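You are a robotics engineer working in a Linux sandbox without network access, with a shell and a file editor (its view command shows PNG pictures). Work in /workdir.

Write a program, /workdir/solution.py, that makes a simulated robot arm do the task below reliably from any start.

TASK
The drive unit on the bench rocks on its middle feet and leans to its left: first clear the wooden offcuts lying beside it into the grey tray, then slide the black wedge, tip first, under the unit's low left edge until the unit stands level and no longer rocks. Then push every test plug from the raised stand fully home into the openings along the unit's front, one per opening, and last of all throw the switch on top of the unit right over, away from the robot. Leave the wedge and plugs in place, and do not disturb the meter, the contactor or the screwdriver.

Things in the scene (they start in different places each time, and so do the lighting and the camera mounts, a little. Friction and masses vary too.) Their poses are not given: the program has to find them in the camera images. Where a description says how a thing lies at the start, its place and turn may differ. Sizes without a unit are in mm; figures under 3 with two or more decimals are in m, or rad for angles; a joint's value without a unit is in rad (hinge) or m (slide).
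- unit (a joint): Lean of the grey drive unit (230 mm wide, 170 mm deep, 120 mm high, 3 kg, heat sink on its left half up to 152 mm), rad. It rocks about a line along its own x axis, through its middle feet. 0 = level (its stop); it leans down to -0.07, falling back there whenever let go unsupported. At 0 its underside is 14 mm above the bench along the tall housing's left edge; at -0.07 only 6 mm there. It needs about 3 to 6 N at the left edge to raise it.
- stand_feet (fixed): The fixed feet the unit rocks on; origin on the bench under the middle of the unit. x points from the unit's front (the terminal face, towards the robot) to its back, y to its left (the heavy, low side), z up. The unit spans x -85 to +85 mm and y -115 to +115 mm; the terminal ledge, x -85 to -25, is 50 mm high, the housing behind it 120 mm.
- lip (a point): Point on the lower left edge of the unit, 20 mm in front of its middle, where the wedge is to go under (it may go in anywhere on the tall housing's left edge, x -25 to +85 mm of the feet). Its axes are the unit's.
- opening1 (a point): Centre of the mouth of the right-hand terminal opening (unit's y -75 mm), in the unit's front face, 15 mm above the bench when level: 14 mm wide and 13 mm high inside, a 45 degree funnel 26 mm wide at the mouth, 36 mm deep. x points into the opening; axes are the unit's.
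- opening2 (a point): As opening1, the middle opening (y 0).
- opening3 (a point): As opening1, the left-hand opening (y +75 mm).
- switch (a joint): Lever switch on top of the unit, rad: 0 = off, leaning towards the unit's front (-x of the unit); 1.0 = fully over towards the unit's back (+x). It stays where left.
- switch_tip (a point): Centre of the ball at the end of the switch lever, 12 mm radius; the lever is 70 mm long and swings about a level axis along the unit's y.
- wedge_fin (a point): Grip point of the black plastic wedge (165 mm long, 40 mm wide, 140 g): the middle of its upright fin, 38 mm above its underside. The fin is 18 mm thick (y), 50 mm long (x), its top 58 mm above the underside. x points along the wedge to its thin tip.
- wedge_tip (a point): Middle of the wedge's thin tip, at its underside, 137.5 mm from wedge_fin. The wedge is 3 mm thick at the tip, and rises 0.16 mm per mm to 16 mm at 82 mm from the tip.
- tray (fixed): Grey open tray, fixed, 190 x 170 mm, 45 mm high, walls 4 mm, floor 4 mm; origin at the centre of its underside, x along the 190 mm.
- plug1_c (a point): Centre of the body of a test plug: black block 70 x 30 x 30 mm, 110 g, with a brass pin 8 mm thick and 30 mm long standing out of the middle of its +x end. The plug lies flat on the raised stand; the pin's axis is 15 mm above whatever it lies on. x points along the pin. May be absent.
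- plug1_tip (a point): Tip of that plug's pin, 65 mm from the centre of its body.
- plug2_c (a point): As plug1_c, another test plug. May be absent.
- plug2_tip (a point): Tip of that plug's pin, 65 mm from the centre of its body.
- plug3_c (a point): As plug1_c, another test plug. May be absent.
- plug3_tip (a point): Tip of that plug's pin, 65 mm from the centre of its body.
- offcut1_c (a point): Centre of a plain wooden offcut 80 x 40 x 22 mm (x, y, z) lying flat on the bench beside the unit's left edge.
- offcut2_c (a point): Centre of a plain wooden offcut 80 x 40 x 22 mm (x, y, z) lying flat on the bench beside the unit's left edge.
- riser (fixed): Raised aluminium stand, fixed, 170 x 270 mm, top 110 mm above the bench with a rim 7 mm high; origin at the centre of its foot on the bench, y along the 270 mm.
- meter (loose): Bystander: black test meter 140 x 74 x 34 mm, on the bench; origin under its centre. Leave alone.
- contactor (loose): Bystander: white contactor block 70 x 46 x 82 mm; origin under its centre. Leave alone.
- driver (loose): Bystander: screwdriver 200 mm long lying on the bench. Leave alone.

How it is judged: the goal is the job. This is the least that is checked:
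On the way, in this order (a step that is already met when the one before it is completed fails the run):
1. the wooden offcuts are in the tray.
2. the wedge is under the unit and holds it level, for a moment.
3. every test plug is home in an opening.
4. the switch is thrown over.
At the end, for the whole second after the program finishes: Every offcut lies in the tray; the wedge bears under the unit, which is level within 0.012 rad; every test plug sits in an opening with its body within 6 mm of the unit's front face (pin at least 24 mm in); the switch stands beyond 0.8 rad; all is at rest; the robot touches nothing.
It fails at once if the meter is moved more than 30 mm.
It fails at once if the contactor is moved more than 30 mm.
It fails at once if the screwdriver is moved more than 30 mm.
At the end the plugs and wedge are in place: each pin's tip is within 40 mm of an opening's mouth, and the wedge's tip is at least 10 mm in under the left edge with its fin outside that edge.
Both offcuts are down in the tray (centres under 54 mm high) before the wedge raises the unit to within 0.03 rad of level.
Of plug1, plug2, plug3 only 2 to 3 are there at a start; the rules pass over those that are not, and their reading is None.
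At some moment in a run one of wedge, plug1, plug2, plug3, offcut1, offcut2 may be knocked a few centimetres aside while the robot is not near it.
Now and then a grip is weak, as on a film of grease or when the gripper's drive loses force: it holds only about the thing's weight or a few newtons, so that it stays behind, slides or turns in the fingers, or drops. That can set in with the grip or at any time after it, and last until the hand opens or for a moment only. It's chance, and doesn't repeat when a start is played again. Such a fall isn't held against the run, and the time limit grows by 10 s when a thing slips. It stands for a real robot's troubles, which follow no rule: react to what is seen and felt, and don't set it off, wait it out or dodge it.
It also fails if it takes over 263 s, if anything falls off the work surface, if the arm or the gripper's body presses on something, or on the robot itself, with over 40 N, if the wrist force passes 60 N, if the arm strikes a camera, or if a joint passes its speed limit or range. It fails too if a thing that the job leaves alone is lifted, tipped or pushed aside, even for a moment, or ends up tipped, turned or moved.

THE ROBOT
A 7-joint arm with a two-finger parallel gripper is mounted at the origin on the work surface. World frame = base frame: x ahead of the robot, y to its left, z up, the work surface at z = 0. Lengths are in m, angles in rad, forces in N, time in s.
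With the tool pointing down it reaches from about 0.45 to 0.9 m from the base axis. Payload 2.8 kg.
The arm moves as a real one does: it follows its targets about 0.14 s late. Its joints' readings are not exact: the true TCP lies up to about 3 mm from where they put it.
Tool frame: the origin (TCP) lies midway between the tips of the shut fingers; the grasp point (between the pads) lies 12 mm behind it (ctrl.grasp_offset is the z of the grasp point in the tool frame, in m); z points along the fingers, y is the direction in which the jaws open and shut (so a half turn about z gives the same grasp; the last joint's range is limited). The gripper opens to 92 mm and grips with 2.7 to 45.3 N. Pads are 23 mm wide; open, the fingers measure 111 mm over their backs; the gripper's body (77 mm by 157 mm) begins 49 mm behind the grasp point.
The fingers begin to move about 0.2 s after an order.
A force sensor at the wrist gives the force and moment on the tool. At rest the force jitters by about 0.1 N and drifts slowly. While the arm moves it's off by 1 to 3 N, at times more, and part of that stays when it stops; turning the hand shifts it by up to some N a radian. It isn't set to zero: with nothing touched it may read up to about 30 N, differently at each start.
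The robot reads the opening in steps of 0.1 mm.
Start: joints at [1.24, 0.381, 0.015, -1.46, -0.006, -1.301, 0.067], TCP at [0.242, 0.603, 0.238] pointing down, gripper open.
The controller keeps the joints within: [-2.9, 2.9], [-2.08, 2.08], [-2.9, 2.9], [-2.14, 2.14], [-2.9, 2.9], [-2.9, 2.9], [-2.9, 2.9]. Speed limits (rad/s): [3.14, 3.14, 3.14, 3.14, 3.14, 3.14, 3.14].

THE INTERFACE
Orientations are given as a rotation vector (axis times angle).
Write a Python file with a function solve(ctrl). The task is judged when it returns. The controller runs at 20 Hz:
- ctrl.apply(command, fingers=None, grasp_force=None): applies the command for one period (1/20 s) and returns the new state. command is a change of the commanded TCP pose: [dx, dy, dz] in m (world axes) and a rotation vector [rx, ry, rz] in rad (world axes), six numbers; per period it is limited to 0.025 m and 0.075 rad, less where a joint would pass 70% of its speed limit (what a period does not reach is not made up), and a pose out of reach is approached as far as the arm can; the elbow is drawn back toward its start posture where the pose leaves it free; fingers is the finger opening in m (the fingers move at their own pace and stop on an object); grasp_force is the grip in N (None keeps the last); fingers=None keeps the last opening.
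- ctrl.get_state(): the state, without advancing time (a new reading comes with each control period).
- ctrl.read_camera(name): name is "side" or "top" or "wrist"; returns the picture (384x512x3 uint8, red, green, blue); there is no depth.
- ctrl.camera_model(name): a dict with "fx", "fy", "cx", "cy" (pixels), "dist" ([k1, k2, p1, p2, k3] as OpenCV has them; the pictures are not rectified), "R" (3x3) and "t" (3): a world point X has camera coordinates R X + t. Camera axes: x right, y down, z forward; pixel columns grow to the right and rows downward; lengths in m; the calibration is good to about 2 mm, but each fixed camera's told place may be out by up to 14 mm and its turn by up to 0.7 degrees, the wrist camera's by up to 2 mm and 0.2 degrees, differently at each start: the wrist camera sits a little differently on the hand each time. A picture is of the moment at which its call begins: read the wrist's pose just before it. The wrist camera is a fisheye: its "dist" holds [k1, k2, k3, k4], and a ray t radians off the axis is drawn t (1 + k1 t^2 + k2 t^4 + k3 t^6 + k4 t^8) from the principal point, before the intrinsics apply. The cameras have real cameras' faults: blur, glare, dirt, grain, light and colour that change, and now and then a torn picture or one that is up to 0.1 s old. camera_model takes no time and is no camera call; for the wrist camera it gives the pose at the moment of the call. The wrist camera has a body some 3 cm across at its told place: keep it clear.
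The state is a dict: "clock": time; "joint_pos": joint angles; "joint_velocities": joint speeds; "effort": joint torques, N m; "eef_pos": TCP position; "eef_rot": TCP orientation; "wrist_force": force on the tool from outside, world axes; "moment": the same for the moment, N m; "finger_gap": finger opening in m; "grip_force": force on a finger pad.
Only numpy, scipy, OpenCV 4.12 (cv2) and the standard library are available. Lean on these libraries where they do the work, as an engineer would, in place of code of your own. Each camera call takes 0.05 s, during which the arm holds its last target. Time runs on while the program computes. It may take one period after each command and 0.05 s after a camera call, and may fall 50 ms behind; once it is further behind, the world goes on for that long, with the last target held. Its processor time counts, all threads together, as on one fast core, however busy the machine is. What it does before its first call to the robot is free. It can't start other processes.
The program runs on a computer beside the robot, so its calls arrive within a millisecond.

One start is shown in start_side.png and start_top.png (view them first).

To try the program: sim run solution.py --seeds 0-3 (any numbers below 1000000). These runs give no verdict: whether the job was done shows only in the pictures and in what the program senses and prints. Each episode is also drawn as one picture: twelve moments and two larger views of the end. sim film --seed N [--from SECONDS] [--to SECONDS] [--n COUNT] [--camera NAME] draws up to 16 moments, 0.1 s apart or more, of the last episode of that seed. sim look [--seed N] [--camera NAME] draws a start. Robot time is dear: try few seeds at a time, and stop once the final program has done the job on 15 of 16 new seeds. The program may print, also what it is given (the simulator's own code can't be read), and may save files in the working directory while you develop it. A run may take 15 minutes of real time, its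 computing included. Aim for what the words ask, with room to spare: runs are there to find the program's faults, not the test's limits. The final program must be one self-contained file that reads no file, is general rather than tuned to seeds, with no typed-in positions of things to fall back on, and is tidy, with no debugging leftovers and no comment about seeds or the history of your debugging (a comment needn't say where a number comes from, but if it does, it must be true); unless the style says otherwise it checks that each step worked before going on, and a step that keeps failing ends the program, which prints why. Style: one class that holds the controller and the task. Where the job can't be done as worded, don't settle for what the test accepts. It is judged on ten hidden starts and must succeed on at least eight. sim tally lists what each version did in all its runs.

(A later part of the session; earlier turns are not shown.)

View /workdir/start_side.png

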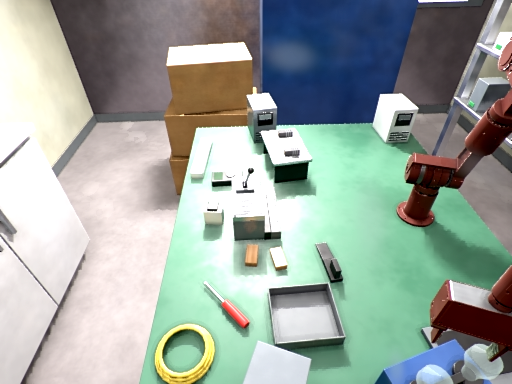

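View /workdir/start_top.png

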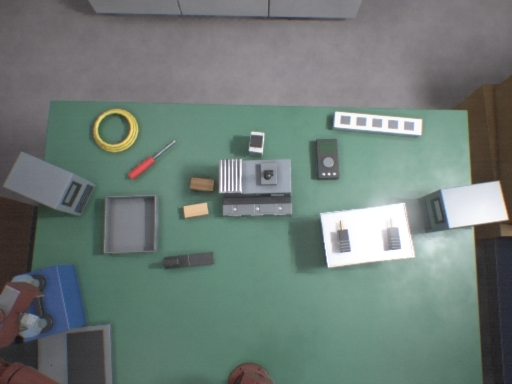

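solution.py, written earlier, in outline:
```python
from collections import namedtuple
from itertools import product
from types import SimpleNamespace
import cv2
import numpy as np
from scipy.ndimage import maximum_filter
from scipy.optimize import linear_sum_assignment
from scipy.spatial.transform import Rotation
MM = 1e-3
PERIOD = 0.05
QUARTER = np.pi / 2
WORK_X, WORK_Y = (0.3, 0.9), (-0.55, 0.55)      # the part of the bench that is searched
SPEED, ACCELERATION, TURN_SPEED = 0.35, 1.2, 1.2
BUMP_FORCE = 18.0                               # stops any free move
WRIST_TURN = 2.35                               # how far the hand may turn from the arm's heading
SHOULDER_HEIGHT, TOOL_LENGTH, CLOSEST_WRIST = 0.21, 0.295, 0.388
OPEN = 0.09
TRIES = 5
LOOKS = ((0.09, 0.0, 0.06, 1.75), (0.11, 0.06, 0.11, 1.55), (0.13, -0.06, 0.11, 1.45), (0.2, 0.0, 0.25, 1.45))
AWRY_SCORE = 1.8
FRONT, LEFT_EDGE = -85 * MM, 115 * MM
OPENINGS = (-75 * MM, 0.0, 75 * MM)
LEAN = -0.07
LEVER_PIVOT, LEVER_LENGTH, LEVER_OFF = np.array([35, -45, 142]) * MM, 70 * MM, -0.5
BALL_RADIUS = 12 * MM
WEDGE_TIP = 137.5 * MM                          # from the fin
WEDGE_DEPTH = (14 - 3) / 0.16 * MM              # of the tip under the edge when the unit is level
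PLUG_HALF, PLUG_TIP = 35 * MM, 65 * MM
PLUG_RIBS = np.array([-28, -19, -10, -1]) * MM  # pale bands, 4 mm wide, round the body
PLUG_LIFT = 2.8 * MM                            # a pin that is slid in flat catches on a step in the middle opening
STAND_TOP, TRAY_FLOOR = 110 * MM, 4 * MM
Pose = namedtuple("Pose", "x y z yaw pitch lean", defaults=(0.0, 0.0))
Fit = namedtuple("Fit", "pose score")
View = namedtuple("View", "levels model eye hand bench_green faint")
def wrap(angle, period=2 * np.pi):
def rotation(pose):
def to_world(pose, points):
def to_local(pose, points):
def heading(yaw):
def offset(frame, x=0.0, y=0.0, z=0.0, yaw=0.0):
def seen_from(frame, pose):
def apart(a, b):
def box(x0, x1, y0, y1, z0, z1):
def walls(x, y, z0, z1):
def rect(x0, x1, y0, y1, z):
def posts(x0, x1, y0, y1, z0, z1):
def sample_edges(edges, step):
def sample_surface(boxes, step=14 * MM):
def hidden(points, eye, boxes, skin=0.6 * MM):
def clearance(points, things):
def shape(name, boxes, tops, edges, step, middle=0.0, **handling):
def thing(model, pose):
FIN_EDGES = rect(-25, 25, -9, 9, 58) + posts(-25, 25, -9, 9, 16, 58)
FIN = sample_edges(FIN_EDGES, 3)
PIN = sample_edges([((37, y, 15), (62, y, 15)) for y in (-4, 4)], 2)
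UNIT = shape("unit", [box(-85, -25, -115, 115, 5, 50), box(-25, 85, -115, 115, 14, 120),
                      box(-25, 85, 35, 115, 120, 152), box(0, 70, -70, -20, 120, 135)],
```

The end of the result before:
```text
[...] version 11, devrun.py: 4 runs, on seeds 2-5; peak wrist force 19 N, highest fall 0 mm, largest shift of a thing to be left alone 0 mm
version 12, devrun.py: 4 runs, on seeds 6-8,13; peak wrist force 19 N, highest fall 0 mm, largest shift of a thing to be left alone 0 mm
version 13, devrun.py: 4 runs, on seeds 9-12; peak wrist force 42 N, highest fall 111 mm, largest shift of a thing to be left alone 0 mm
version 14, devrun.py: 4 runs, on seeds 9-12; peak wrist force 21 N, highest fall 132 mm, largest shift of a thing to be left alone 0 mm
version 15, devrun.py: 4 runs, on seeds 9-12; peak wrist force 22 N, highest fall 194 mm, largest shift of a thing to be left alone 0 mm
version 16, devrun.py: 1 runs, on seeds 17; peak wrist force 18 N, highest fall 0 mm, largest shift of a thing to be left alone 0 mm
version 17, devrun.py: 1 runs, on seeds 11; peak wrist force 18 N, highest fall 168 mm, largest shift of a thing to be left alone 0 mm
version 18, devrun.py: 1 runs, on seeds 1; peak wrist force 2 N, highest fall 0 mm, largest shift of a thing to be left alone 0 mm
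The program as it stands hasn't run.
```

```bash
cd /workdir && sed -n 318,640p solution.py
```

```bash
cd /workdir && sed -n 640,940p solution.py
```

```bash
cd /workdir && cat dev/tail.py; awk 'length>120{print FILENAME":"FNR": "length}' solution.py; python3 - <<'E'
import ast,re
s=open('solution.py').read()
t=ast.parse(s)
names=set()
for n in ast.walk(t):
    if isinstance(n,(ast.FunctionDef,)): names.add(n.name)
for n in t.body:
    if isinstance(n,ast.Assign):
        for x in ast.walk(n.targets[0]):
            if isinstance(x,ast.Name): names.add(x.id)
    if isinstance(n,(ast.Import,ast.ImportFrom)):
        for a in n.names: names.add(a.asname or a.name)
for n in names:
    if len(re.findall(r'\b'+n+r'\b',s))<2: print('unused',n)
E
```

```text
        gx, gy = (cv2.Sobel(levels, -1, *order, scale=1 / 8) for order in ((0, 1), (1, 0)))
        xx, yy, xy = (gx * gx).mean(2), (gy * gy).mean(2), (gx * gy).mean(2)
        power = xx + yy + view.faint ** 2
        alike = likeness(view, levels, material, xs[1] - xs[0])
        total = total + known * np.dstack([(xx - yy) / power, 2 * xy / power, alike - 0.5])
        count = count + known
    return (total / np.maximum(count, 1)).astype(np.float32)


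def template(top, yaw, cell, size):
    """Weights on a plan's three channels for one turned rectangle."""
    x0, x1, y0, y1 = np.array(top[:4]) * MM
    axis = np.arange(-size, size + 1) * cell
    u = axis[:, None] * np.cos(yaw) + axis * np.sin(yaw)
    v = axis * np.cos(yaw) - axis[:, None] * np.sin(yaw)
    du, dv = np.maximum(x0 - u, u - x1), np.maximum(y0 - v, v - y1)
    edge = np.clip(1 - abs(du) / cell, 0, 1) * (dv < 0) - np.clip(1 - abs(dv) / cell, 0, 1) * (du < 0)
    edge /= abs(edge).sum()
    out = np.maximum(du, dv)
    inside, ring = out < 0, (out > cell) & (out < cell + 12 * MM)
    fill = inside / inside.sum() - 0.5 * ring / ring.sum()
    return np.dstack([edge * np.cos(2 * yaw), edge * np.sin(2 * yaw), fill]).astype(np.float32)


def search(views, model, centre, reach, z, yaws, cell, things=(), count=1):
    """The best matches of a model that lies at height z within reach of centre."""
    size = int((max(np.hypot(x, y) for top in model.tops for x in top[:2] for y in top[2:4]) + 12) * MM / cell) + 2
    xs, ys = (c + cell * np.arange(-n - size, n + size + 1)
              for c, n in zip(centre, (np.broadcast_to(reach, 2) / cell).astype(int)))
    scores = 0
    for top in model.tops:
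        features = plan(views, xs, ys, z + top[4] * MM, top[5], things)
        scores = scores + np.array([cv2.matchTemplate(features, template(top, yaw, cell, size), cv2.TM_CCORR)
                                    for yaw in yaws]) / len(model.tops)
    peaks = np.argwhere(scores == maximum_filter(scores, (5, 7, 7)))
    peaks = peaks[np.argsort(-scores[tuple(peaks.T)])[:count]]
    return [Fit(Pose(xs[i + size], ys[j + size], z, yaws[k]), float(scores[k, i, j])) for k, i, j in peaks]


def nearest_edges(view, points, directions, width):
    """For model edge points: their pixels and normals, and the distance and strength of the picture's edge there."""
    steps = np.arange(-7, 7.1, 0.5, dtype=np.float32)
    pixels = project(view, points)
    along = project(view, points + MM * directions) - pixels
    along /= np.linalg.norm(along, axis=1, keepdims=True) + 1e-9
    normals = along[:, ::-1] * np.float32([1, -1])
    strip = pixels[:, None] + steps[:, None] * normals[:, None]
    profile = sum(sample(view, strip + k * along[:, None]) for k in (-1, 0, 1)) / 3
    slope = np.sqrt(((profile[:, 2:] - profile[:, :-2]) ** 2).mean(2))
    left, mid, right = slope[:, :-2], slope[:, 1:-1], slope[:, 2:]
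    where = steps[2:-2] + np.clip(0.25 * (right - left) / np.maximum(2 * mid - left - right, 1e-6), -0.5, 0.5)
    strength = ((mid >= left) & (mid > right)) * mid ** 2 / (mid ** 2 + 2 * view.faint ** 2) * np.exp(-0.5 * (where / width) ** 2)
    best = np.arange(len(points)), strength.argmax(1)
    return pixels, normals, where[best], strength[best]


def seen_edges(views, model, edges, pose, things):
    """Per picture, those of the edge points that it shows."""
    masks = [visible(view, to_world(pose, edges[0]), [thing(model, pose), *things]) for view in views]
    return [(view, edges[0][mask], edges[1][mask]) for view, mask in zip(views, masks) if mask.sum() > 5]


def refine(views, model, pose, things=(), free=("x", "y", "yaw")):
    """Lay the model's edges onto the pictures' edges; the score is the share that finds one."""
    seen = seen_edges(views, model, model.edges, pose, things)
    if not seen:
        return Fit(pose, 0.0)
    for width in (3, 3, 2, 1.5, 1, 1):
        nudged = [pose._replace(**{name: getattr(pose, name) + MM}) for name in free]
        rows = []
        for view, points, directions in seen:
            pixels, normals, *found = nearest_edges(view, to_world(pose, points), directions @ rotation(pose).T, width)
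            shifts = [((project(view, to_world(p, points)) - pixels) * normals).sum(1) for p in nudged]
            rows.append(np.array(shifts + found, float))
        *jacobian, miss, strength = np.hstack(rows)
        weighted = np.array(jacobian) * strength
        step = np.linalg.solve(weighted @ np.transpose(jacobian) + 1e-3 * np.eye(len(free)), weighted @ miss) * MM
        pose = pose._replace(**{name: getattr(pose, name) + d for name, d in zip(free, step)})
    return Fit(pose, strength.mean())


def mark_score(views, model, mark, pose, things):
    """How well the pictures show a part's edges where the pose puts them; middling if they are hidden."""
    strengths = [nearest_edges(view, to_world(pose, points), directions @ rotation(pose).T, 1.0)[3]
                 for view, points, directions in seen_edges(views, model, mark, pose, things)]
    return np.concatenate(strengths).mean() if strengths else 0.5


def pin_score(views, pose, things):
    """How well the pictures show a brass pin where a plug's pose puts it; middling if it is hidden."""
    axis = to_world(pose, np.linspace([42, 0, 16], [61, 0, 16], 10) * MM)
    brass = []
    for view in views:
        r, _, b = sample(view, project(view, axis[None]))[0].T
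        brass.extend(np.clip((r - b) / 0.15, 0, 1)[visible(view, axis, [thing(PLUG, pose), *things])])
    return 0.5 * mark_score(views, PLUG, PIN, pose, things) + 0.5 * (np.mean(brass) if len(brass) > 3 else 0.5)


def align_ribs(views, pose):
    """Slide a plug along its axis to where its ribs match best; the score is their correlation."""
    xs = np.arange(-100, 101) * 0.5 * MM
    strip = to_world(pose, np.stack(np.broadcast_arrays(xs, np.linspace(-8, 8, 5)[:, None] * MM, 30 * MM), -1))
    profiles = [sample(view, project(view, strip)).mean((0, 2)) for view in views
                if visible(view, strip[2, 30:-30]).mean() > 0.9]
    if not profiles:
        return Fit(pose, 0.0)
    pattern = np.clip(2.5 - np.abs(xs[33:-33, None] - PLUG_RIBS).min(1) / MM, 0, 1).astype(np.float32)
    scores = np.mean([cv2.matchTemplate(p[None], pattern[None], cv2.TM_CCOEFF_NORMED)[0] for p in profiles], 0)
    x, y, z = to_world(pose, [(scores.argmax() - 33) * 0.5 * MM, 0, 0])
    return Fit(pose._replace(x=x, y=y, z=z), float(scores.max()))


def detect(views, model, centre, reach, z, things):
    """Loose things of one kind near centre, each scored by search and fit together."""
    cell = 2 * MM if reach < 0.13 else 3 * MM
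    fits = []
    middle = offset(centre, model.middle)[:2]
    for guess in search(views, model, middle, reach, z, np.arange(30) * np.pi / 30, cell, things, 7):
        ends = [refine(views, model, offset(offset(guess.pose, yaw=turn), -model.middle), things)
                for turn in ((0,) if model is OFFCUT else (0, np.pi))]
        if model is WEDGE:
            ends = [Fit(end.pose, end.score + mark_score(views, model, FIN, end.pose, things) - 0.45) for end in ends]
        elif model is PLUG:
            ribs = [align_ribs(views, end.pose) for end in ends]    # one face has none
            ends = [Fit(rib.pose, end.score + rib.score - 0.55) if rib.score > 0.55 else end for end, rib in zip(ends, ribs)]
            ends = [Fit(end.pose, end.score + 0.8 * (pin_score(views, end.pose, things) - 0.45)) for end in ends]
        pose, score = max(ends, key=lambda end: end.score)
        fits.append(Fit(pose, score + guess.score))
    return fits


def detect_awry(views, model, centre, reach, z, things):
    """A block that lies in any attitude: random poses are bred until one covers a patch of its material."""
    low, high = model.boxes[0]
    spots = np.array([p for p in product((-1, 0, 1), repeat=3) if np.count_nonzero(p) > 1]) * (high - low) / 2
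    spots = np.vstack([0.8 * spots, 1.3 * spots])
    maps = []
    for view in views:
        alike = likeness(view, view.levels, model.tops[0][5], 1.5 * MM).astype(np.float32)
        for other in things:
            if other.shape is not TRAY and not (other.shape is STAND and z == STAND_TOP):
                points = to_world(other.pose, other.shape.surface)
                cv2.fillConvexPoly(alike, cv2.convexHull(project(view, points).astype(np.int32)), 0)
        maps.append(cv2.GaussianBlur(alike, (0, 0), 1.5))
    rng = np.random.default_rng(0)
    genes = rng.uniform(-1, 1, (6000, 6)) * [reach, reach, 0.02, np.pi, QUARTER, QUARTER] + [*centre[:2], 0, 0, 0, 0]
    for spread in 0.7 ** np.arange(7):
        arms = np.einsum("nij,kj->nki", Rotation.from_euler("ZYX", genes[:, 3:]).as_matrix(), spots)
        middles = np.c_[genes[:, :2], z + np.maximum(genes[:, 2], 0) - arms[..., 2].min(1) / 1.3]
        covered = np.mean([cv2.remap(alike, project(view, middles[:, None] + arms), None, cv2.INTER_LINEAR)
                           for view, alike in zip(views, maps)], 0)
        inner, outer = (half.mean(1) for half in np.split(covered, 2, 1))
        best = np.argsort(0.7 * outer - inner)[:100]
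        leaders = [(Pose(*middles[i], *genes[i, 3:]), inner[i]) for i in best[:24:2]]
        genes = np.repeat(genes[best], 20, 0) + rng.normal(size=(2000, 6)) * spread * [0.01, 0.01, 0.008, 0.4, 0.3, 0.3]
    fits = []
    for pose, share in leaders:
        pose = pose._replace(lean=wrap(pose.lean, QUARTER if model is PLUG else np.pi))
        pose = Pose(*to_world(pose, -(low + high) / 2), *pose[3:])
        pose, score = refine(views, model, pose, [t for t in things if t.shape is not TRAY], Pose._fields)
        if model is PLUG:
            turned = Pose(*pose[:3], pose.yaw + np.pi, -pose.pitch, -pose.lean)
            pose = max(pose, turned, key=lambda p: pin_score(views, p, things))
        fits.append(Fit(pose, 2 * score + 0.5 * share))
    return fits


def ball_centre(unit, angle):
    return to_world(unit, LEVER_PIVOT + LEVER_LENGTH * np.array([np.sin(angle + LEVER_OFF), 0, np.cos(angle + LEVER_OFF)]))


def lever_angle(views, unit):
    """The switch's angle: where along its arc the ball's outline is found."""
    def outline(view, angle):
        centre = ball_centre(unit, angle)
        across = np.linalg.svd((centre - view.eye)[None])[2][1:]
        turns = np.linspace(0, 2 * np.pi, 32, endpoint=False)
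        radial, tangent = (np.c_[np.cos(t), np.sin(t)] @ across for t in (turns, turns + QUARTER))
        return nearest_edges(view, centre + BALL_RADIUS * radial, tangent, 1.5)[3].mean()
    return max(np.linspace(-0.1, 1.1, 61), key=lambda angle: sum(outline(view, angle) for view in views))


# -------------------------------------------------------------------- task

class DriveUnitJob:
    """Holds the controller and what is known of the scene.  A step raises RuntimeError when it has not worked."""

    def __init__(self, ctrl):
        self.ctrl = ctrl
        self.state = ctrl.get_state()
        self.sync()
        x_axis = self.turn.as_matrix()[:, 0]
        self.hand = np.array([*self.position, np.arctan2(x_axis[1], x_axis[0])])
        self.gap, self.heel = OPEN, 0.0
        model = ctrl.camera_model("wrist")
        self.camera = CAMERA + self.turn.inv().apply(-np.asarray(model["R"]).T @ model["t"] - self.position)
        self.unit = self.tray = self.stand = self.driver = self.wedge = None
        self.offcuts, self.plugs = [], []
        self.sag = 0.0                          # how much lower the wrist camera is told to be than it is
        self.held = self.hold = None            # the thing in the fingers, and its pose from the hand

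    def run(self):
        for step in (self.survey, self.stow_offcuts, self.set_wedge, self.fit_plugs, self.throw_switch, self.review):
            for _ in range(TRIES):
                try:
                    step()
                    break
                except RuntimeError as trouble:
                    print(f"{self.state['clock']:.0f} s, {step.__name__}: {trouble}")
                    self.recover()
            else:
                print(f"Stopped: {step.__name__} failed {TRIES} times.")
                return
        print(f"Job done after {self.state['clock']:.0f} s.")

    # ---- moving

    def sync(self):
        """Take the measured tool pose as the commanded one."""
        self.position, self.turn = np.array(self.state["eef_pos"]), Rotation.from_rotvec(self.state["eef_rot"])

    def tick(self, **fingers):
        """Command one period towards self.hand."""
        shift = self.hand[:3] - self.position
        twist = (hand_rotation(self.hand, self.heel) * self.turn.inv()).as_rotvec()
        share = 1 / max(1, np.linalg.norm(shift) / 0.024, np.linalg.norm(twist) / 0.07)
        self.state = self.ctrl.apply(share * np.r_[shift, twist], **fingers)
        self.position, self.turn = self.position + share * shift, Rotation.from_rotvec(share * twist) * self.turn
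        if self.held and self.state["finger_gap"] < 0.4 * self.held.shape.width:
            name = self.held.shape.name
            self.forget_hold()
            raise RuntimeError(f"the {name} slipped out of the fingers")

    def wait(self, seconds):
        for _ in range(round(seconds / PERIOD)):
            self.tick()

    def settle(self, rest):
        """Come to rest in free space, making up any motion that the joints' limits cut short."""
        goal = hand_rotation(self.hand, self.heel)
        for _ in range(3):
            for n in range(18):
                self.tick()
                if np.linalg.norm(self.state["wrist_force"] - rest) > 0.6 * BUMP_FORCE:
                    self.give_way()
                    raise RuntimeError("the hand met something in its way")
                twist = (Rotation.from_rotvec(self.state["eef_rot"]) * goal.inv()).magnitude()
                there = np.linalg.norm(self.state["eef_pos"] - self.hand[:3]) < 2 * MM and twist < 0.012
                if there and n >= 4 and (n >= 8 or np.abs(self.state["joint_velocities"][3:]).max() < 0.02):
                    return
            self.sync()
        raise RuntimeError("the arm cannot reach its goal")

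    def glide(self, goal, speed=SPEED, limit=BUMP_FORCE, rest=None):
        """Move in a straight line.  Stops and returns False if the force departs from rest by more than limit."""
        start, goal = self.hand, hand_pose(goal)
        rest = self.state["wrist_force"] if rest is None else rest
        length = max(np.linalg.norm((goal - start)[:3]), abs(goal[3] - start[3]) * speed / TURN_SPEED, 1e-6)
        done = pace = 0.0
        while done < length:
            folded = self.state["joint_pos"][3] < -2.08
            pace = min(pace + ACCELERATION * PERIOD, speed, 0.12 if folded else speed,
                       np.sqrt(1.5 * ACCELERATION * (length - done)))
            done = min(done + pace * PERIOD, length)
            self.hand = start + (goal - start) * done / length
            self.tick()
            if np.linalg.norm(self.state["wrist_force"] - rest) > limit:
                self.give_way()
                return False
        return True

    def give_way(self):
        """Take back the part of the command that the arm has not followed."""
        lead = self.hand[:3] - self.state["eef_pos"]
        self.hand = np.array([*self.state["eef_pos"] - lead * 0.5 * MM / max(np.linalg.norm(lead), MM), self.hand[3]])
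        self.wait(0.2)

    def move(self, goal, speed=SPEED, limit=BUMP_FORCE):
        if not self.glide(goal, speed, limit):
            raise RuntimeError("the hand met something in its way")

    def press(self, legs, limit):
        """From rest, follow (goal, speed) legs until the force passes limit.  Returns whether it did."""
        rest = self.state["wrist_force"]
        for goal, speed in legs:
            forward = (goal - self.hand) * [1, 1, 1, 0]
            if not self.glide(goal, speed, limit, rest):
                return True
        forward /= max(np.linalg.norm(forward), 1e-9)
        # The arm yields under load, so the command goes on past the goal until the hand itself is there.
        for n in range(60):
            if n >= 4:
                if (goal[:3] - self.state["eef_pos"]) @ forward[:3] < 2 * MM:
                    break
                self.hand = self.hand + forward * speed * PERIOD
            self.tick()
            if np.linalg.norm(self.state["wrist_force"] - rest) > limit:
                self.give_way()
                return True
        if np.linalg.norm(self.state["wrist_force"] - rest) > 4.0:
            self.give_way()
        return False

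    def at_height(self, z):
        return np.array([self.hand[0], self.hand[1], z, self.hand[3]])

    def route_height(self, route, margin, ceiling=0.3):
        """The lowest height, up to ceiling, at which the hand and its load clear everything along a route."""
        path = np.vstack([np.linspace(a, b, int(max(apart(a, b) / 0.02, abs(a[3] - b[3]) / 0.15)) + 2)
                          for a, b in zip(route, route[1:])])
        lowest = max(route[0][2], route[-1][2])
        for z in np.arange(lowest, ceiling, 0.015):
            def room(hand):
                return self.room([hand[0], hand[1], z, hand[3]], self.gap, self.held)
            needed = np.clip(min(room(path[0]), room(path[-1])) - 2 * MM, 3 * MM, margin)
            if all(room(hand) >= needed for hand in path):
                return z
        return max(lowest, ceiling)

    def travel(self, *goals, speed=SPEED, margin=18 * MM):
        """Go by way of the goals, as low as is safe, and come to rest at the last."""
        route = [self.hand] + [hand_pose(goal) for goal in goals]
        z = self.route_height(route, margin)
```

```text
        z = self.route_height(route, margin)
        for x, y, _, yaw in route:
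            self.move([x, y, z, yaw], speed)
        rest = self.state["wrist_force"]
        self.move(route[-1], speed)
        self.settle(rest)

    def set_fingers(self, gap, force=None, wait=True):
        self.gap = gap
        self.tick(fingers=gap, grasp_force=force)
        gaps = [self.state["finger_gap"]]
        while wait and abs(gaps[-1] - gap) > 1.5 * MM and len(gaps) < 50:
            if len(gaps) > 8 and abs(gaps[-1] - gaps[-4]) < 0.3 * MM:
                break
            self.tick()
            gaps.append(self.state["finger_gap"])

    def recover(self):
        """Put down what is held and get the hand up and free."""
        try:
            if self.held:
                self.set_down()
            self.glide(self.at_height(max(self.hand[2], self.support(self.hand) + 0.08)), 0.1, 2 * BUMP_FORCE)
            if self.heel:
                self.right_hand()
        except RuntimeError as trouble:
            print(f"While recovering: {trouble}")

    def right_hand(self):
        """Rise clear of everything and take the heel off the hand."""
        self.glide(self.at_height(0.16), limit=2 * BUMP_FORCE)
        self.heel = 0.0
        self.wait(0.4)

    # ---- the scene

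    def fixtures(self):
        return [t for t in (self.unit, self.stand, self.tray, self.driver) if t]

    def obstacles(self, *ignored):
        things = self.fixtures() + self.offcuts + self.plugs + [self.wedge]
        if self.unit:
            things.append(thing(LEVER, self.unit.pose))
        return [t for t in things if t and not any(t is other for other in ignored)]

    def room(self, hand, gap, carried=None, ignored=None, heel=0.0):
        """Clearance of the hand, and of what it carries, from everything else."""
        finger = FINGER + [0, gap / 2, 0]
        points = hand_rotation(hand, heel).apply(np.vstack([BODY, self.camera, finger, finger * [1, -1, 1]])) + hand[:3]
        if carried:
            points = np.vstack([points, to_world(offset(hand, *self.hold[:4]), carried.shape.surface)])
        return clearance(points, self.obstacles(carried, ignored))

    def room_above(self, hand, gap, **more):
        """The same for the last stretch of coming down to a hand pose."""
        return min(self.room(np.add(hand[:4], [0, 0, rise, 0]), gap, **more) for rise in (0, 0.03, 0.06))

    def within(self, fixture, point):
        return bool(fixture) and (np.abs(seen_from(fixture.pose, point)[:2]) < np.abs(fixture.shape.boxes).max((0, 1))[:2]).all()

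    def support(self, point):
        """Height of what a thing at this place would lie on."""
        return STAND_TOP if self.within(self.stand, point) else TRAY_FLOOR if self.within(self.tray, point) else 0.0

    # ---- looking

    def snap(self, name="wrist", frames=3):
        """The median of a few pictures, which is rid of torn ones."""
        model = self.ctrl.camera_model(name)
        image = np.median([self.ctrl.read_camera(name) for _ in range(frames)], 0)
        hand = (self.state["eef_pos"], Rotation.from_rotvec(self.state["eef_rot"]).as_matrix(), self.state["finger_gap"])
        return raised(make_view(image, model, hand), self.sag) if name == "wrist" else make_view(image, model, None)

    def look(self, point, yaw, height, aside=0.0):
        """A wrist picture of a point, with the fingers this high above it and out of the way."""
        hand = hand_pose(offset([*point[:3], yaw], -0.045 - 0.1 * height, aside, height))
        while self.room(hand, OPEN) < 15 * MM:
            hand[2] += 0.015
        self.travel(hand)
        return self.snap()

    def measure(self, fixture, views):
        """Improve a fixed thing's pose from wrist pictures."""
        others = [self.unit] * (fixture is not self.unit)
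        yaws = fixture.pose.yaw + np.linspace(-0.2, 0.2, 9)
        guess, = search(views, fixture.shape, fixture.pose[:2], 0.05, 0.0, yaws, 3 * MM, others)
        fit = refine(views, fixture.shape, guess.pose._replace(lean=fixture.pose.lean), others)
        if guess.score + fit.score < 1.1:
            raise RuntimeError(f"the wrist camera does not find the {fixture.shape.name}")
        fixture.pose = fit.pose

    def register(self, views):
        """Refit the unit, and with it the camera's height.  Returns the corrected views."""
        pose, score = refine(views, UNIT, self.unit.pose, free=("x", "y", "z", "yaw"))
        if score < 0.5 or apart(pose, self.unit.pose) > 8 * MM or abs(self.sag - pose.z) > 10 * MM:
            return views
        self.unit.pose, self.sag = pose._replace(z=0.0), self.sag - pose.z
        return [raised(view, -pose.z) for view in views]

    def levels(self, centre, reach):
        """Heights of the surfaces that a thing within reach of centre may lie on."""
        low = TRAY_FLOOR if self.within(self.tray, centre) else 0.0
        return {STAND_TOP if self.within(self.stand, offset(centre, x, y)) else low
                for x, y in product(np.linspace(-reach, reach, 5), repeat=2)}

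    def find(self, model, views, centre, reach, least, expected=None):
        """Distinct sightings, best first, of loose things of one kind that lie flat.  One at the expected place
        passes with a lower score."""
        fits = [fit for z in self.levels(centre, reach) for fit in detect(views, model, centre, reach, z, self.fixtures())
                if fit.score + 0.3 * (expected is not None and apart(fit.pose, expected) < 12 * MM) > least
                and abs(self.support(fit.pose) - z) < 0.01]
        kept, others = [], self.fixtures() + [self.wedge] * (self.wedge is not None and model is not WEDGE)
        for fit in sorted(fits, key=lambda fit: -fit.score):
            core = to_world(fit.pose, np.array([[x, 0, 11] for x in (-22, 0, 22)]) * MM)
            astray = model is WEDGE and self.within(self.tray, offset(fit.pose, model.middle))
            if not astray and clearance(core, [thing(model, k.pose) for k in kept] + others) > 3 * MM:
                kept.append(fit)
        return kept

    def find_awry(self, item, views, centre):
        """The best sighting of an offcut or a plug in any attitude."""
        return max((fit for z in self.levels(centre, 0.13)
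                    for fit in detect_awry(views, item.shape, centre, 0.13, z, self.obstacles(item))),
                   key=lambda fit: fit.score)

    def match(self, model, sightings):
        """Pair sightings with the nearest known things of their kind."""
        kind = [t for t in self.obstacles() if t.shape is model]
        distances = np.array([[np.sqrt(apart(t.pose, s.pose)) for s in sightings[:len(kind)]] for t in kind])
        return [(kind[i], sightings[j]) for i, j in zip(*linear_sum_assignment(distances))]

    def locate(self, item):
        """Find a loose thing at or around its last known place; if it has strayed, look again from above it."""
        self.move(self.at_height(max(self.hand[2], self.support(self.hand) + 0.07)))
        self.set_fingers(OPEN, wait=False)
        before = item.pose
        lead = self.seek(item, before)
        if lead is None and (apart(before, item.pose) < 0.05 or item.pose.pitch):
            return
        if self.seek(item, lead or item.pose) and lead:
            raise RuntimeError(f"the {item.shape.name} is not to be seen")

    def seek(self, item, centre):
        """Look for item from more sides and ever wider.  Returns None once it is found, else the likeliest place."""
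        middle = offset(centre, 0.04, z=0.03) if item is self.wedge else centre
        views = []
        for height, aside, reach, least in LOOKS:
            views.append(self.look(middle, self.unit.pose.yaw + item.shape.view, height, aside))
            if item.shape is PLUG and not self.within(self.stand, centre) and apart(centre, self.unit.pose) < 0.22:
                views = self.register(views)
            pairs = self.match(item.shape, self.find(item.shape, views, centre, reach, least, item.pose))
            for other, sighting in pairs:
                if other is item or apart(other.pose, sighting.pose) < 0.1:
                    other.pose = sighting.pose
            if any(other is item for other, _ in pairs):
                return None
        if item is self.wedge:
            return offset(centre, 0.03, 0.03)
        pose, score = self.find_awry(item, views, centre)
        if score > AWRY_SCORE:
            item.pose = pose
            return None
        return offset(pose._replace(z=self.support(pose)))

    # ---- handling

    def best_grip(self, item, pose, grips=None):
        """(room, hand pose, opening) of the best grip on item, were it at pose."""
        options = []
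        for (rank, (x, z)), flip, slack in product(enumerate(grips or item.shape.grips), (0, np.pi), (22 * MM, 10 * MM)):
            hand = np.array([*to_world(pose, [x * MM, 0, (z + 10) * MM]) - [0, 0, 10 * MM], pose.yaw + flip])
            if abs(wrist_turn(hand)) <= WRIST_TURN and (flip in item.shape.flips or not grips):
                cost = rank + 3 * (slack < 20 * MM) + 20 * (flip not in item.shape.flips) + abs(wrap(hand[3] - self.hand[3]))
                options.append((cost, hand_pose(hand), item.shape.width + slack))
        best = (-np.inf, None, None)
        for _, hand, gap in sorted(options, key=lambda option: option[0]):
            room = self.room_above(hand, gap, ignored=item)
            if room > best[0] + 0.5 * MM:
                best = (room, hand, gap)
            if room > 4 * MM:
                break
        return best

    def grasp(self, item, grips=None):
        room, hand, gap = self.best_grip(item, item.pose, grips)
        if room < 0 and not grips and item is not self.wedge:
            self.work_free(item)
            room, hand, gap = self.best_grip(item, item.pose)
        if room < -4 * MM:
            raise RuntimeError(f"there is no room to grip the {item.shape.name}")
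        self.set_fingers(gap, wait=False)
        heights = to_world(item.pose, item.shape.surface)[:, 2]
        self.descend(hand, heights.max() + 8 * MM)
        self.set_fingers(0.0, 35.0)
        self.gap = item.shape.width
        if not 0.5 * self.gap < self.state["finger_gap"] < self.gap + 5 * MM:
            self.set_fingers(min(self.state["finger_gap"] + 12 * MM, OPEN))
            raise RuntimeError(f"the fingers did not close on the {item.shape.name}")
        self.held = item
        self.hold = seen_from([*self.state["eef_pos"], hand[3]], item.pose._replace(z=heights.min()))._replace(y=0.0)

    def descend(self, hand, clear_height):
        """Go to above a hand pose, then feel the way down to it."""
        self.travel([hand[0], hand[1], max(clear_height, hand[2]), hand[3]])
        self.set_fingers(self.gap)
        if self.press([(hand, 0.035)], 6.0) and self.hand[2] > hand[2] + 4 * MM:
            raise RuntimeError("the fingers came down on something")

    def hand_for(self, pose):
        """The hand pose that puts the held thing at pose."""
        return np.array(offset(pose, *seen_from(self.hold, Pose(0, 0, 0, 0))[:4])[:4])

    def forget_hold(self):
        pose = offset([*self.state["eef_pos"], self.hand[3]], *self.hold[:4])
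        self.held.pose, self.held = pose._replace(z=self.support(pose)), None

    def release(self):
        width = self.held.shape.width
        self.forget_hold()
        self.set_fingers(width + 12 * MM)

    def set_down(self):
        """Lower the held thing until it meets what is under it, and let go."""
        z = self.support(self.hand) - self.hold.z
        self.press([(self.at_height(min(self.hand[2], z + 3 * MM)), 0.028), (self.at_height(z - 5 * MM), 0.014)], 4.0)
        self.release()

    def carry(self, pose, *ways):
        """Take the held thing to pose by the lowest of the ways (lists of its poses en route) and set it down."""
        lift, speed, margin = self.held.shape.carriage
        self.move(self.at_height(self.hand[2] + lift), 0.1)
        best, lowest = None, 0.31
        for way in ways or [[]]:
            goals = [hand_pose(self.hand_for(offset(p, z=min(lift, 16 * MM)))) for p in (*way, pose)]
            z = self.route_height([self.hand, *goals], margin, lowest) if len(ways) > 1 else 0.0
            if best is None or z < lowest:
                best, lowest = goals, z
        self.travel(*best, speed=speed, margin=margin)
        self.set_down()

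    def pusher(self, item, pose, course, distance):
        """(room, start, end, opening) for pushing item's flat side with the fingers, along the world heading course."""
        turn = wrap(course - pose.yaw)
        endways = abs(np.cos(turn)) > 0.7
        side = offset(pose, yaw=round(turn / QUARTER) * QUARTER)
        rear = offset(side, -item.shape.boxes[0][1][0 if endways else 1], z=10 * MM)
        forms = [(0, 11.5 * MM, 10 * MM), (QUARTER, 8 * MM, 0.0), (-QUARTER, 8 * MM, 0.0)] if endways else \
                [(0, 11.5 * MM, 36 * MM), (np.pi, 11.5 * MM, 36 * MM)]
        best = (-np.inf, None, None, None)
        for yaw, thickness, gap in forms:
            start, end = (np.array([*rear[:3] + heading(course) * (d - thickness), course + yaw]) for d in (-7 * MM, distance))
            if abs(wrist_turn(start)) <= WRIST_TURN:
                room = min(self.room_above(start, gap, ignored=item), self.room_above(end, gap, ignored=item),
                           self.room((start + end) / 2, gap, ignored=item), 5 * MM)
                if room > best[0] + 0.5 * MM:
                    best = (room, start, end, gap)
        return best

    def push(self, item, course, distance, limit, further=0.0):
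        """Push item by distance, and slowly up to further beyond.  Returns whether it came to a stop."""
        room, start, end, gap = self.pusher(item, item.pose, course, distance)
        if room < 0:
            raise RuntimeError(f"there is no room to push the {item.shape.name}")
        self.set_fingers(gap, wait=False)
        self.descend(start, item.pose.z + 38 * MM)
        forward = np.r_[heading(course), 0]
        stopped = self.press([(end - 5 * MM * forward, 0.03), (end + further * forward, 0.012)], limit)
        moved = heading(course) * (distance + min((self.hand - end) @ forward, 0))
        item.pose = Pose(*item.pose[:3] + moved, item.pose.yaw)
        self.glide(self.hand - 5 * MM * forward, 0.05, 3 * BUMP_FORCE)
        return stopped

    def work_free(self, item):
        """Pinch a thing that is too hemmed in to grip by its ends, above any pin, and slide it to where it can be."""
        half, _, height = item.shape.boxes[0][1]
        gap = min(2 * half + 18 * MM, OPEN)
        stances = [(np.array(offset(offset(item.pose, yaw=turn), shift, z=height - 9 * MM)[:4]), heel)
                   for heel, shift, turn in product((0.0, -0.2, 0.2, -0.4, 0.4), (0.0, -8 * MM, 8 * MM), (QUARTER, -QUARTER))]
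        hand, heel = max(((hand_pose(hand), heel) for hand, heel in stances if abs(wrist_turn(hand)) <= WRIST_TURN),
                         key=lambda s: min(self.room_above(s[0], gap, ignored=item, heel=s[1]), 4 * MM))
        if self.room_above(hand, gap, ignored=item, heel=heel) < -MM:
            return
        overlap = min(clearance(to_world(offset(item.pose, z=3 * MM), item.shape.surface), self.obstacles(item)), 0.0)
        for distance, course in product((0.02, 0.04, 0.07, 0.1, 0.13), np.arange(16) * QUARTER / 4):
            shifts = [heading(item.pose.yaw + course) * distance * share for share in (0.25, 0.5, 0.75, 1)]
            way = [Pose(*item.pose[:3] + shift, item.pose.yaw) for shift in shifts]
            swept = np.vstack([to_world(offset(pose, z=3 * MM), item.shape.surface) for pose in way])
            if (clearance(swept, self.obstacles(item)) >= overlap and abs(self.support(way[-1]) - item.pose.z) < 0.05
                    and all(self.room(hand + np.r_[s, 0], gap, ignored=item, heel=heel) > -MM for s in shifts)
                    and self.best_grip(item, way[-1])[0] > 4 * MM):
                break
        else:
            return
        self.set_fingers(gap, wait=False)
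        self.travel([*hand[:2], max(0.16, hand[2] + 0.03), hand[3]])
        self.heel = heel
        self.wait(0.5)
        self.move(hand + [0, 0, 16 * MM, 0], 0.12)
        self.wait(0.4)
        self.press([(hand, 0.02)], 5.0)
        self.set_fingers(0.0, 25.0)
```

```text

import pickle, time, traceback, sys
_mv=make_view; RAW=[]; LOG=[]; FINDS=[]
def make_view(image,model,hand):
    v=_mv(image,model,hand); RAW.append((image.astype(np.uint8),model,hand,v)); return v
def P(p): return '(%.1f %.1f %.0f %.3f)'%(p[0]*1e3,p[1]*1e3,p[2]*1e3,p[3])
class Dev(DriveUnitJob):
    def say(s,*a): print('%5.1f'%s.state['clock'],*a)
    def tick(s,**k):
        try: super().tick(**k)
        finally: LOG.append(np.r_[s.state['clock'],s.hand,s.state['eef_pos'],s.state['wrist_force'],s.state['finger_gap'],s.state['joint_pos']])
    def find(s,model,views,centre,reach,least,expected=None):
        t=time.process_time();r=super().find(model,views,centre,reach,least,expected)
        FINDS.append((s.state['clock'],model.name,[next(i for i,x in enumerate(RAW) if x[3].levels is v.levels) for v in views],tuple(centre),reach,least,[(f.shape.name,tuple(f.pose)) for f in s.fixtures()],[(tuple(f.pose),f.score) for f in r],s.sag))
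        s.say('find',model.name,len(views),' '.join(P(f.pose)+'%.2f'%f.score for f in r),'%.1fs'%(time.process_time()-t)); return r
    def find_awry(s,*a):
        r=super().find_awry(*a); s.say('AWRY',np.round(r.pose,3),r.score); return r
    def measure(s,f,v):
        super().measure(f,v); s.say('meas',f.shape.name,P(f.pose))
    def press(s,legs,limit):
        n=len(LOG);f0=s.state['wrist_force'];legs=list(legs);r=super().press(legs,limit)
        pk=np.linalg.norm(np.array(LOG[n:])[:,8:11]-f0,axis=1).max()
        if r or pk>5: s.say('press',limit,r,'peak %.1f'%pk)
        return r
    def locate(s,p):
        super().locate(p)
        if p.shape is PLUG and p.pose.z<.05: s.say(' plug err',np.round(min((s.plug_error(p,y) for y in OPENINGS),key=lambda e:abs(e[1])),4),'unit',P(s.unit.pose),s.unit.pose.lean,'sag %.1f'%(s.sag*1e3))
        if p.shape is WEDGE: s.say(' wedge',np.round(s.wedge_state(),4))
    def work_free(s,item):
        s.say("DRAG",item.shape.name); super().work_free(item)
    def push(s,item,*a):
        s.say('PUSH',item.shape.name,np.round(a,3)); return super().push(item,*a)
    def read_switch(s):
        a=super().read_switch(); s.say('switch',a); return a
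def solve(ctrl):
    j=Dev(ctrl); key=int(j.state['wrist_force'][0]*1e4)%100000
    try: j.run()
    except Exception: print(traceback.format_exc())
    finally:
        print('key',key)
        pickle.dump(([r[:3] for r in RAW],np.array(LOG),FINDS),open('data/r%d.pkl'%key,'wb'))
solution.py:283: 122
solution.py:369: 130
solution.py:442: 125
solution.py:486: 123
solution.py:698: 129
solution.py:710: 121
solution.py:748: 122
solution.py:809: 121
solution.py:812: 125
solution.py:890: 127
solution.py:917: 126
solution.py:1026: 124
solution.py:1027: 124
solution.py:1192: 122
solution.py:1196: 124
unused __init__
```

```bash
cd /workdir && wc -l solution.py && awk 'length>120{print FNR": "$0}' solution.py; cat dev/ed.py
```

```text
1219 solution.py
283:         ok &= ~hidden(local, eye, [box(-13, 13, half - 2, half + 11, -70, 2), box(-13, 13, -half - 11, 2 - half, -70, 2)])
369:     strength = ((mid >= left) & (mid > right)) * mid ** 2 / (mid ** 2 + 2 * view.faint ** 2) * np.exp(-0.5 * (where / width) ** 2)
442:             ends = [Fit(rib.pose, end.score + rib.score - 0.55) if rib.score > 0.55 else end for end, rib in zip(ends, ribs)]
486:     return to_world(unit, LEVER_PIVOT + LEVER_LENGTH * np.array([np.sin(angle + LEVER_OFF), 0, np.cos(angle + LEVER_OFF)]))
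698:         return bool(fixture) and (np.abs(seen_from(fixture.pose, point)[:2]) < np.abs(fixture.shape.boxes).max((0, 1))[:2]).all()
710:         hand = (self.state["eef_pos"], Rotation.from_rotvec(self.state["eef_rot"]).as_matrix(), self.state["finger_gap"])
748:         fits = [fit for z in self.levels(centre, reach) for fit in detect(views, model, centre, reach, z, self.fixtures())
809:         for (rank, (x, z)), flip, slack in product(enumerate(grips or item.shape.grips), (0, np.pi), (22 * MM, 10 * MM)):
812:                 cost = rank + 3 * (slack < 20 * MM) + 20 * (flip not in item.shape.flips) + abs(wrap(hand[3] - self.hand[3]))
890:             start, end = (np.array([*rear[:3] + heading(course) * (d - thickness), course + yaw]) for d in (-7 * MM, distance))
917:                    for heel, shift, turn in product((0.0, -0.2, 0.2, -0.4, 0.4), (0.0, -8 * MM, 8 * MM), (QUARTER, -QUARTER))]
1026:         frame = offset(self.tray.pose, z=TRAY_FLOOR, yaw=round(wrap(self.hand[3] - self.tray.pose.yaw) / QUARTER) * QUARTER)
1027:         places = [offset(frame, x * MM, y * MM, yaw=self.hold.yaw) for x, y in product((-12, 0, 15), (38, -38, 45, -45, 0))]
1192:         return lever_angle([self.look(above, self.unit.pose.yaw, 0.04, aside) for aside in (0.05, -0.03)], self.unit.pose)
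1196:         start, end = (np.array([*ball_centre(unit, angle) + heading(unit.yaw) * (lead - BALL_RADIUS - 11.5 * MM), unit.yaw])
s=open('/workdir/solution.py').read()
def rep(a,b):
    global s
    assert s.count(a)==1,(a,s.count(a)); s=s.replace(a,b)
def between(a,b,new):
    global s
    i=s.index(a);j=s.index(b,i);s=s[:i]+new+s[j:]
def save(): open('/workdir/solution.py','w').write(s)
```

```bash
cd /workdir/dev && cp ../solution.py ../solution_prev.py && python3 - <<'E'
from ed import *
rep("""        ok &= ~hidden(local, eye, [box(-13, 13, half - 2, half + 11, -70, 2), box(-13, 13, -half - 11, 2 - half, -70, 2)])
""","""        fingers = [box(-13, 13, half - 2, half + 11, -70, 2), box(-13, 13, -half - 11, 2 - half, -70, 2)]
        ok &= ~hidden(local, eye, fingers)
""")
rep("""    strength = ((mid >= left) & (mid > right)) * mid ** 2 / (mid ** 2 + 2 * view.faint ** 2) * np.exp(-0.5 * (where / width) ** 2)
""","""    crest = (mid >= left) & (mid > right)
    strength = crest * mid ** 2 / (mid ** 2 + 2 * view.faint ** 2) * np.exp(-0.5 * (where / width) ** 2)
""")
rep("""if rib.score > 0.55 else end for end, rib in zip(ends, ribs)]""","""if rib.score > 0.55 else end
                    for end, rib in zip(ends, ribs)]""")
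rep("""    return to_world(unit, LEVER_PIVOT + LEVER_LENGTH * np.array([np.sin(angle + LEVER_OFF), 0, np.cos(angle + LEVER_OFF)]))
""","""    tilt = angle + LEVER_OFF
    return to_world(unit, LEVER_PIVOT + LEVER_LENGTH * np.array([np.sin(tilt), 0, np.cos(tilt)]))
""")
rep("""        return bool(fixture) and (np.abs(seen_from(fixture.pose, point)[:2]) < np.abs(fixture.shape.boxes).max((0, 1))[:2]).all()
""","""        return bool(fixture) and all(np.abs(seen_from(fixture.pose, point)[:2])
                                     < np.abs(fixture.shape.boxes).max((0, 1))[:2])
""")
rep("""        hand = (self.state["eef_pos"], Rotation.from_rotvec(self.state["eef_rot"]).as_matrix(), self.state["finger_gap"])
""","""        turn = Rotation.from_rotvec(self.state["eef_rot"]).as_matrix()
        hand = (self.state["eef_pos"], turn, self.state["finger_gap"])
""")
rep("""        fits = [fit for z in self.levels(centre, reach) for fit in detect(views, model, centre, reach, z, self.fixtures())
""","""        fits = [fit for z in self.levels(centre, reach)
                for fit in detect(views, model, centre, reach, z, self.fixtures())
""")
rep("""        for (rank, (x, z)), flip, slack in product(enumerate(grips or item.shape.grips), (0, np.pi), (22 * MM, 10 * MM)):
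""","""        ranked = enumerate(grips or item.shape.grips)
        for (rank, (x, z)), flip, slack in product(ranked, (0, np.pi), (22 * MM, 10 * MM)):
""")
rep("""                cost = rank + 3 * (slack < 20 * MM) + 20 * (flip not in item.shape.flips) + abs(wrap(hand[3] - self.hand[3]))
""","""                cost = (rank + 3 * (slack < 20 * MM) + 20 * (flip not in item.shape.flips)
                        + abs(wrap(hand[3] - self.hand[3])))
""")
rep("""course + yaw]) for d in (-7 * MM, distance))""","""course + yaw])
                          for d in (-7 * MM, distance))""")
rep("""        stances = [(np.array(offset(offset(item.pose, yaw=turn), shift, z=height - 9 * MM)[:4]), heel)
                   for heel, shift, turn in product((0.0, -0.2, 0.2, -0.4, 0.4), (0.0, -8 * MM, 8 * MM), (QUARTER, -QUARTER))]
""","""        stances = [(np.array(offset(offset(item.pose, yaw=turn), shift * MM, z=height - 9 * MM)[:4]), heel)
                   for heel, shift, turn in product((0.0, -0.2, 0.2, -0.4, 0.4), (0, -8, 8), (QUARTER, -QUARTER))]
""")
rep("""        frame = offset(self.tray.pose, z=TRAY_FLOOR, yaw=round(wrap(self.hand[3] - self.tray.pose.yaw) / QUARTER) * QUARTER)
        places = [offset(frame, x * MM, y * MM, yaw=self.hold.yaw) for x, y in product((-12, 0, 15), (38, -38, 45, -45, 0))]
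""","""        quarters = round(wrap(self.hand[3] - self.tray.pose.yaw) / QUARTER)
        frame = offset(self.tray.pose, z=TRAY_FLOOR, yaw=quarters * QUARTER)
        places = [offset(frame, x * MM, y * MM, yaw=self.hold.yaw)
                  for x, y in product((-12, 0, 15), (38, -38, 45, -45, 0))]
""")
rep("""        return lever_angle([self.look(above, self.unit.pose.yaw, 0.04, aside) for aside in (0.05, -0.03)], self.unit.pose)
""","""        views = [self.look(above, self.unit.pose.yaw, 0.04, aside) for aside in (0.05, -0.03)]
        return lever_angle(views, self.unit.pose)
""")
rep("""        start, end = (np.array([*ball_centre(unit, angle) + heading(unit.yaw) * (lead - BALL_RADIUS - 11.5 * MM), unit.yaw])
""","""        standoff = BALL_RADIUS + 11.5 * MM
        start, end = (np.array([*ball_centre(unit, angle) + heading(unit.yaw) * (lead - standoff), unit.yaw])
""")
save()
E
cd ..; awk 'length>120' solution.py; python3 -c "import solution"; sim run solution.py --seeds 100-103
```

```text
seed 100: ran (141.02 s, 8.18 s of it while the program computed)
  peaks (forces smoothed over 0.04 s; joint_speed as a share of its limit): {'wrist_N': 18.33, 'joint_speed': 0.61}
  printed:
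    Job done after 139 s.
seed 101: ran (123.37 s, 8.52 s of it while the program computed)
  peaks (forces smoothed over 0.04 s; joint_speed as a share of its limit): {'wrist_N': 18.09, 'joint_speed': 0.59}
  printed:
    54 s, set_wedge: the wedge is 62 mm in and not home and tight
    Job done after 122 s.
seed 102: ran (172.02 s, 14.17 s of it while the program computed)
  peaks (forces smoothed over 0.04 s; joint_speed as a share of its limit): {'wrist_N': 18.83, 'joint_speed': 0.61}
  printed:
    132 s, fit_plugs: the plug stands 34 mm off the unit
    Job done after 170 s.
seed 103: ran (146.96 s, 8.56 s of it while the program computed)
  peaks (forces smoothed over 0.04 s; joint_speed as a share of its limit): {'wrist_N': 18.08, 'joint_speed': 0.48}
  printed:
    Job done after 145 s.
seed 100 drawn, picture: /workdir/pics/film_57_100.png
seed 101 drawn, picture: /workdir/pics/film_57_101.png
seed 102 drawn, picture: /workdir/pics/film_57_102.png
seed 103 drawn, picture: /workdir/pics/film_57_103.png
4 run
```

View /workdir/pics/film_57_102.png

View /workdir/pics/film_57_101.png

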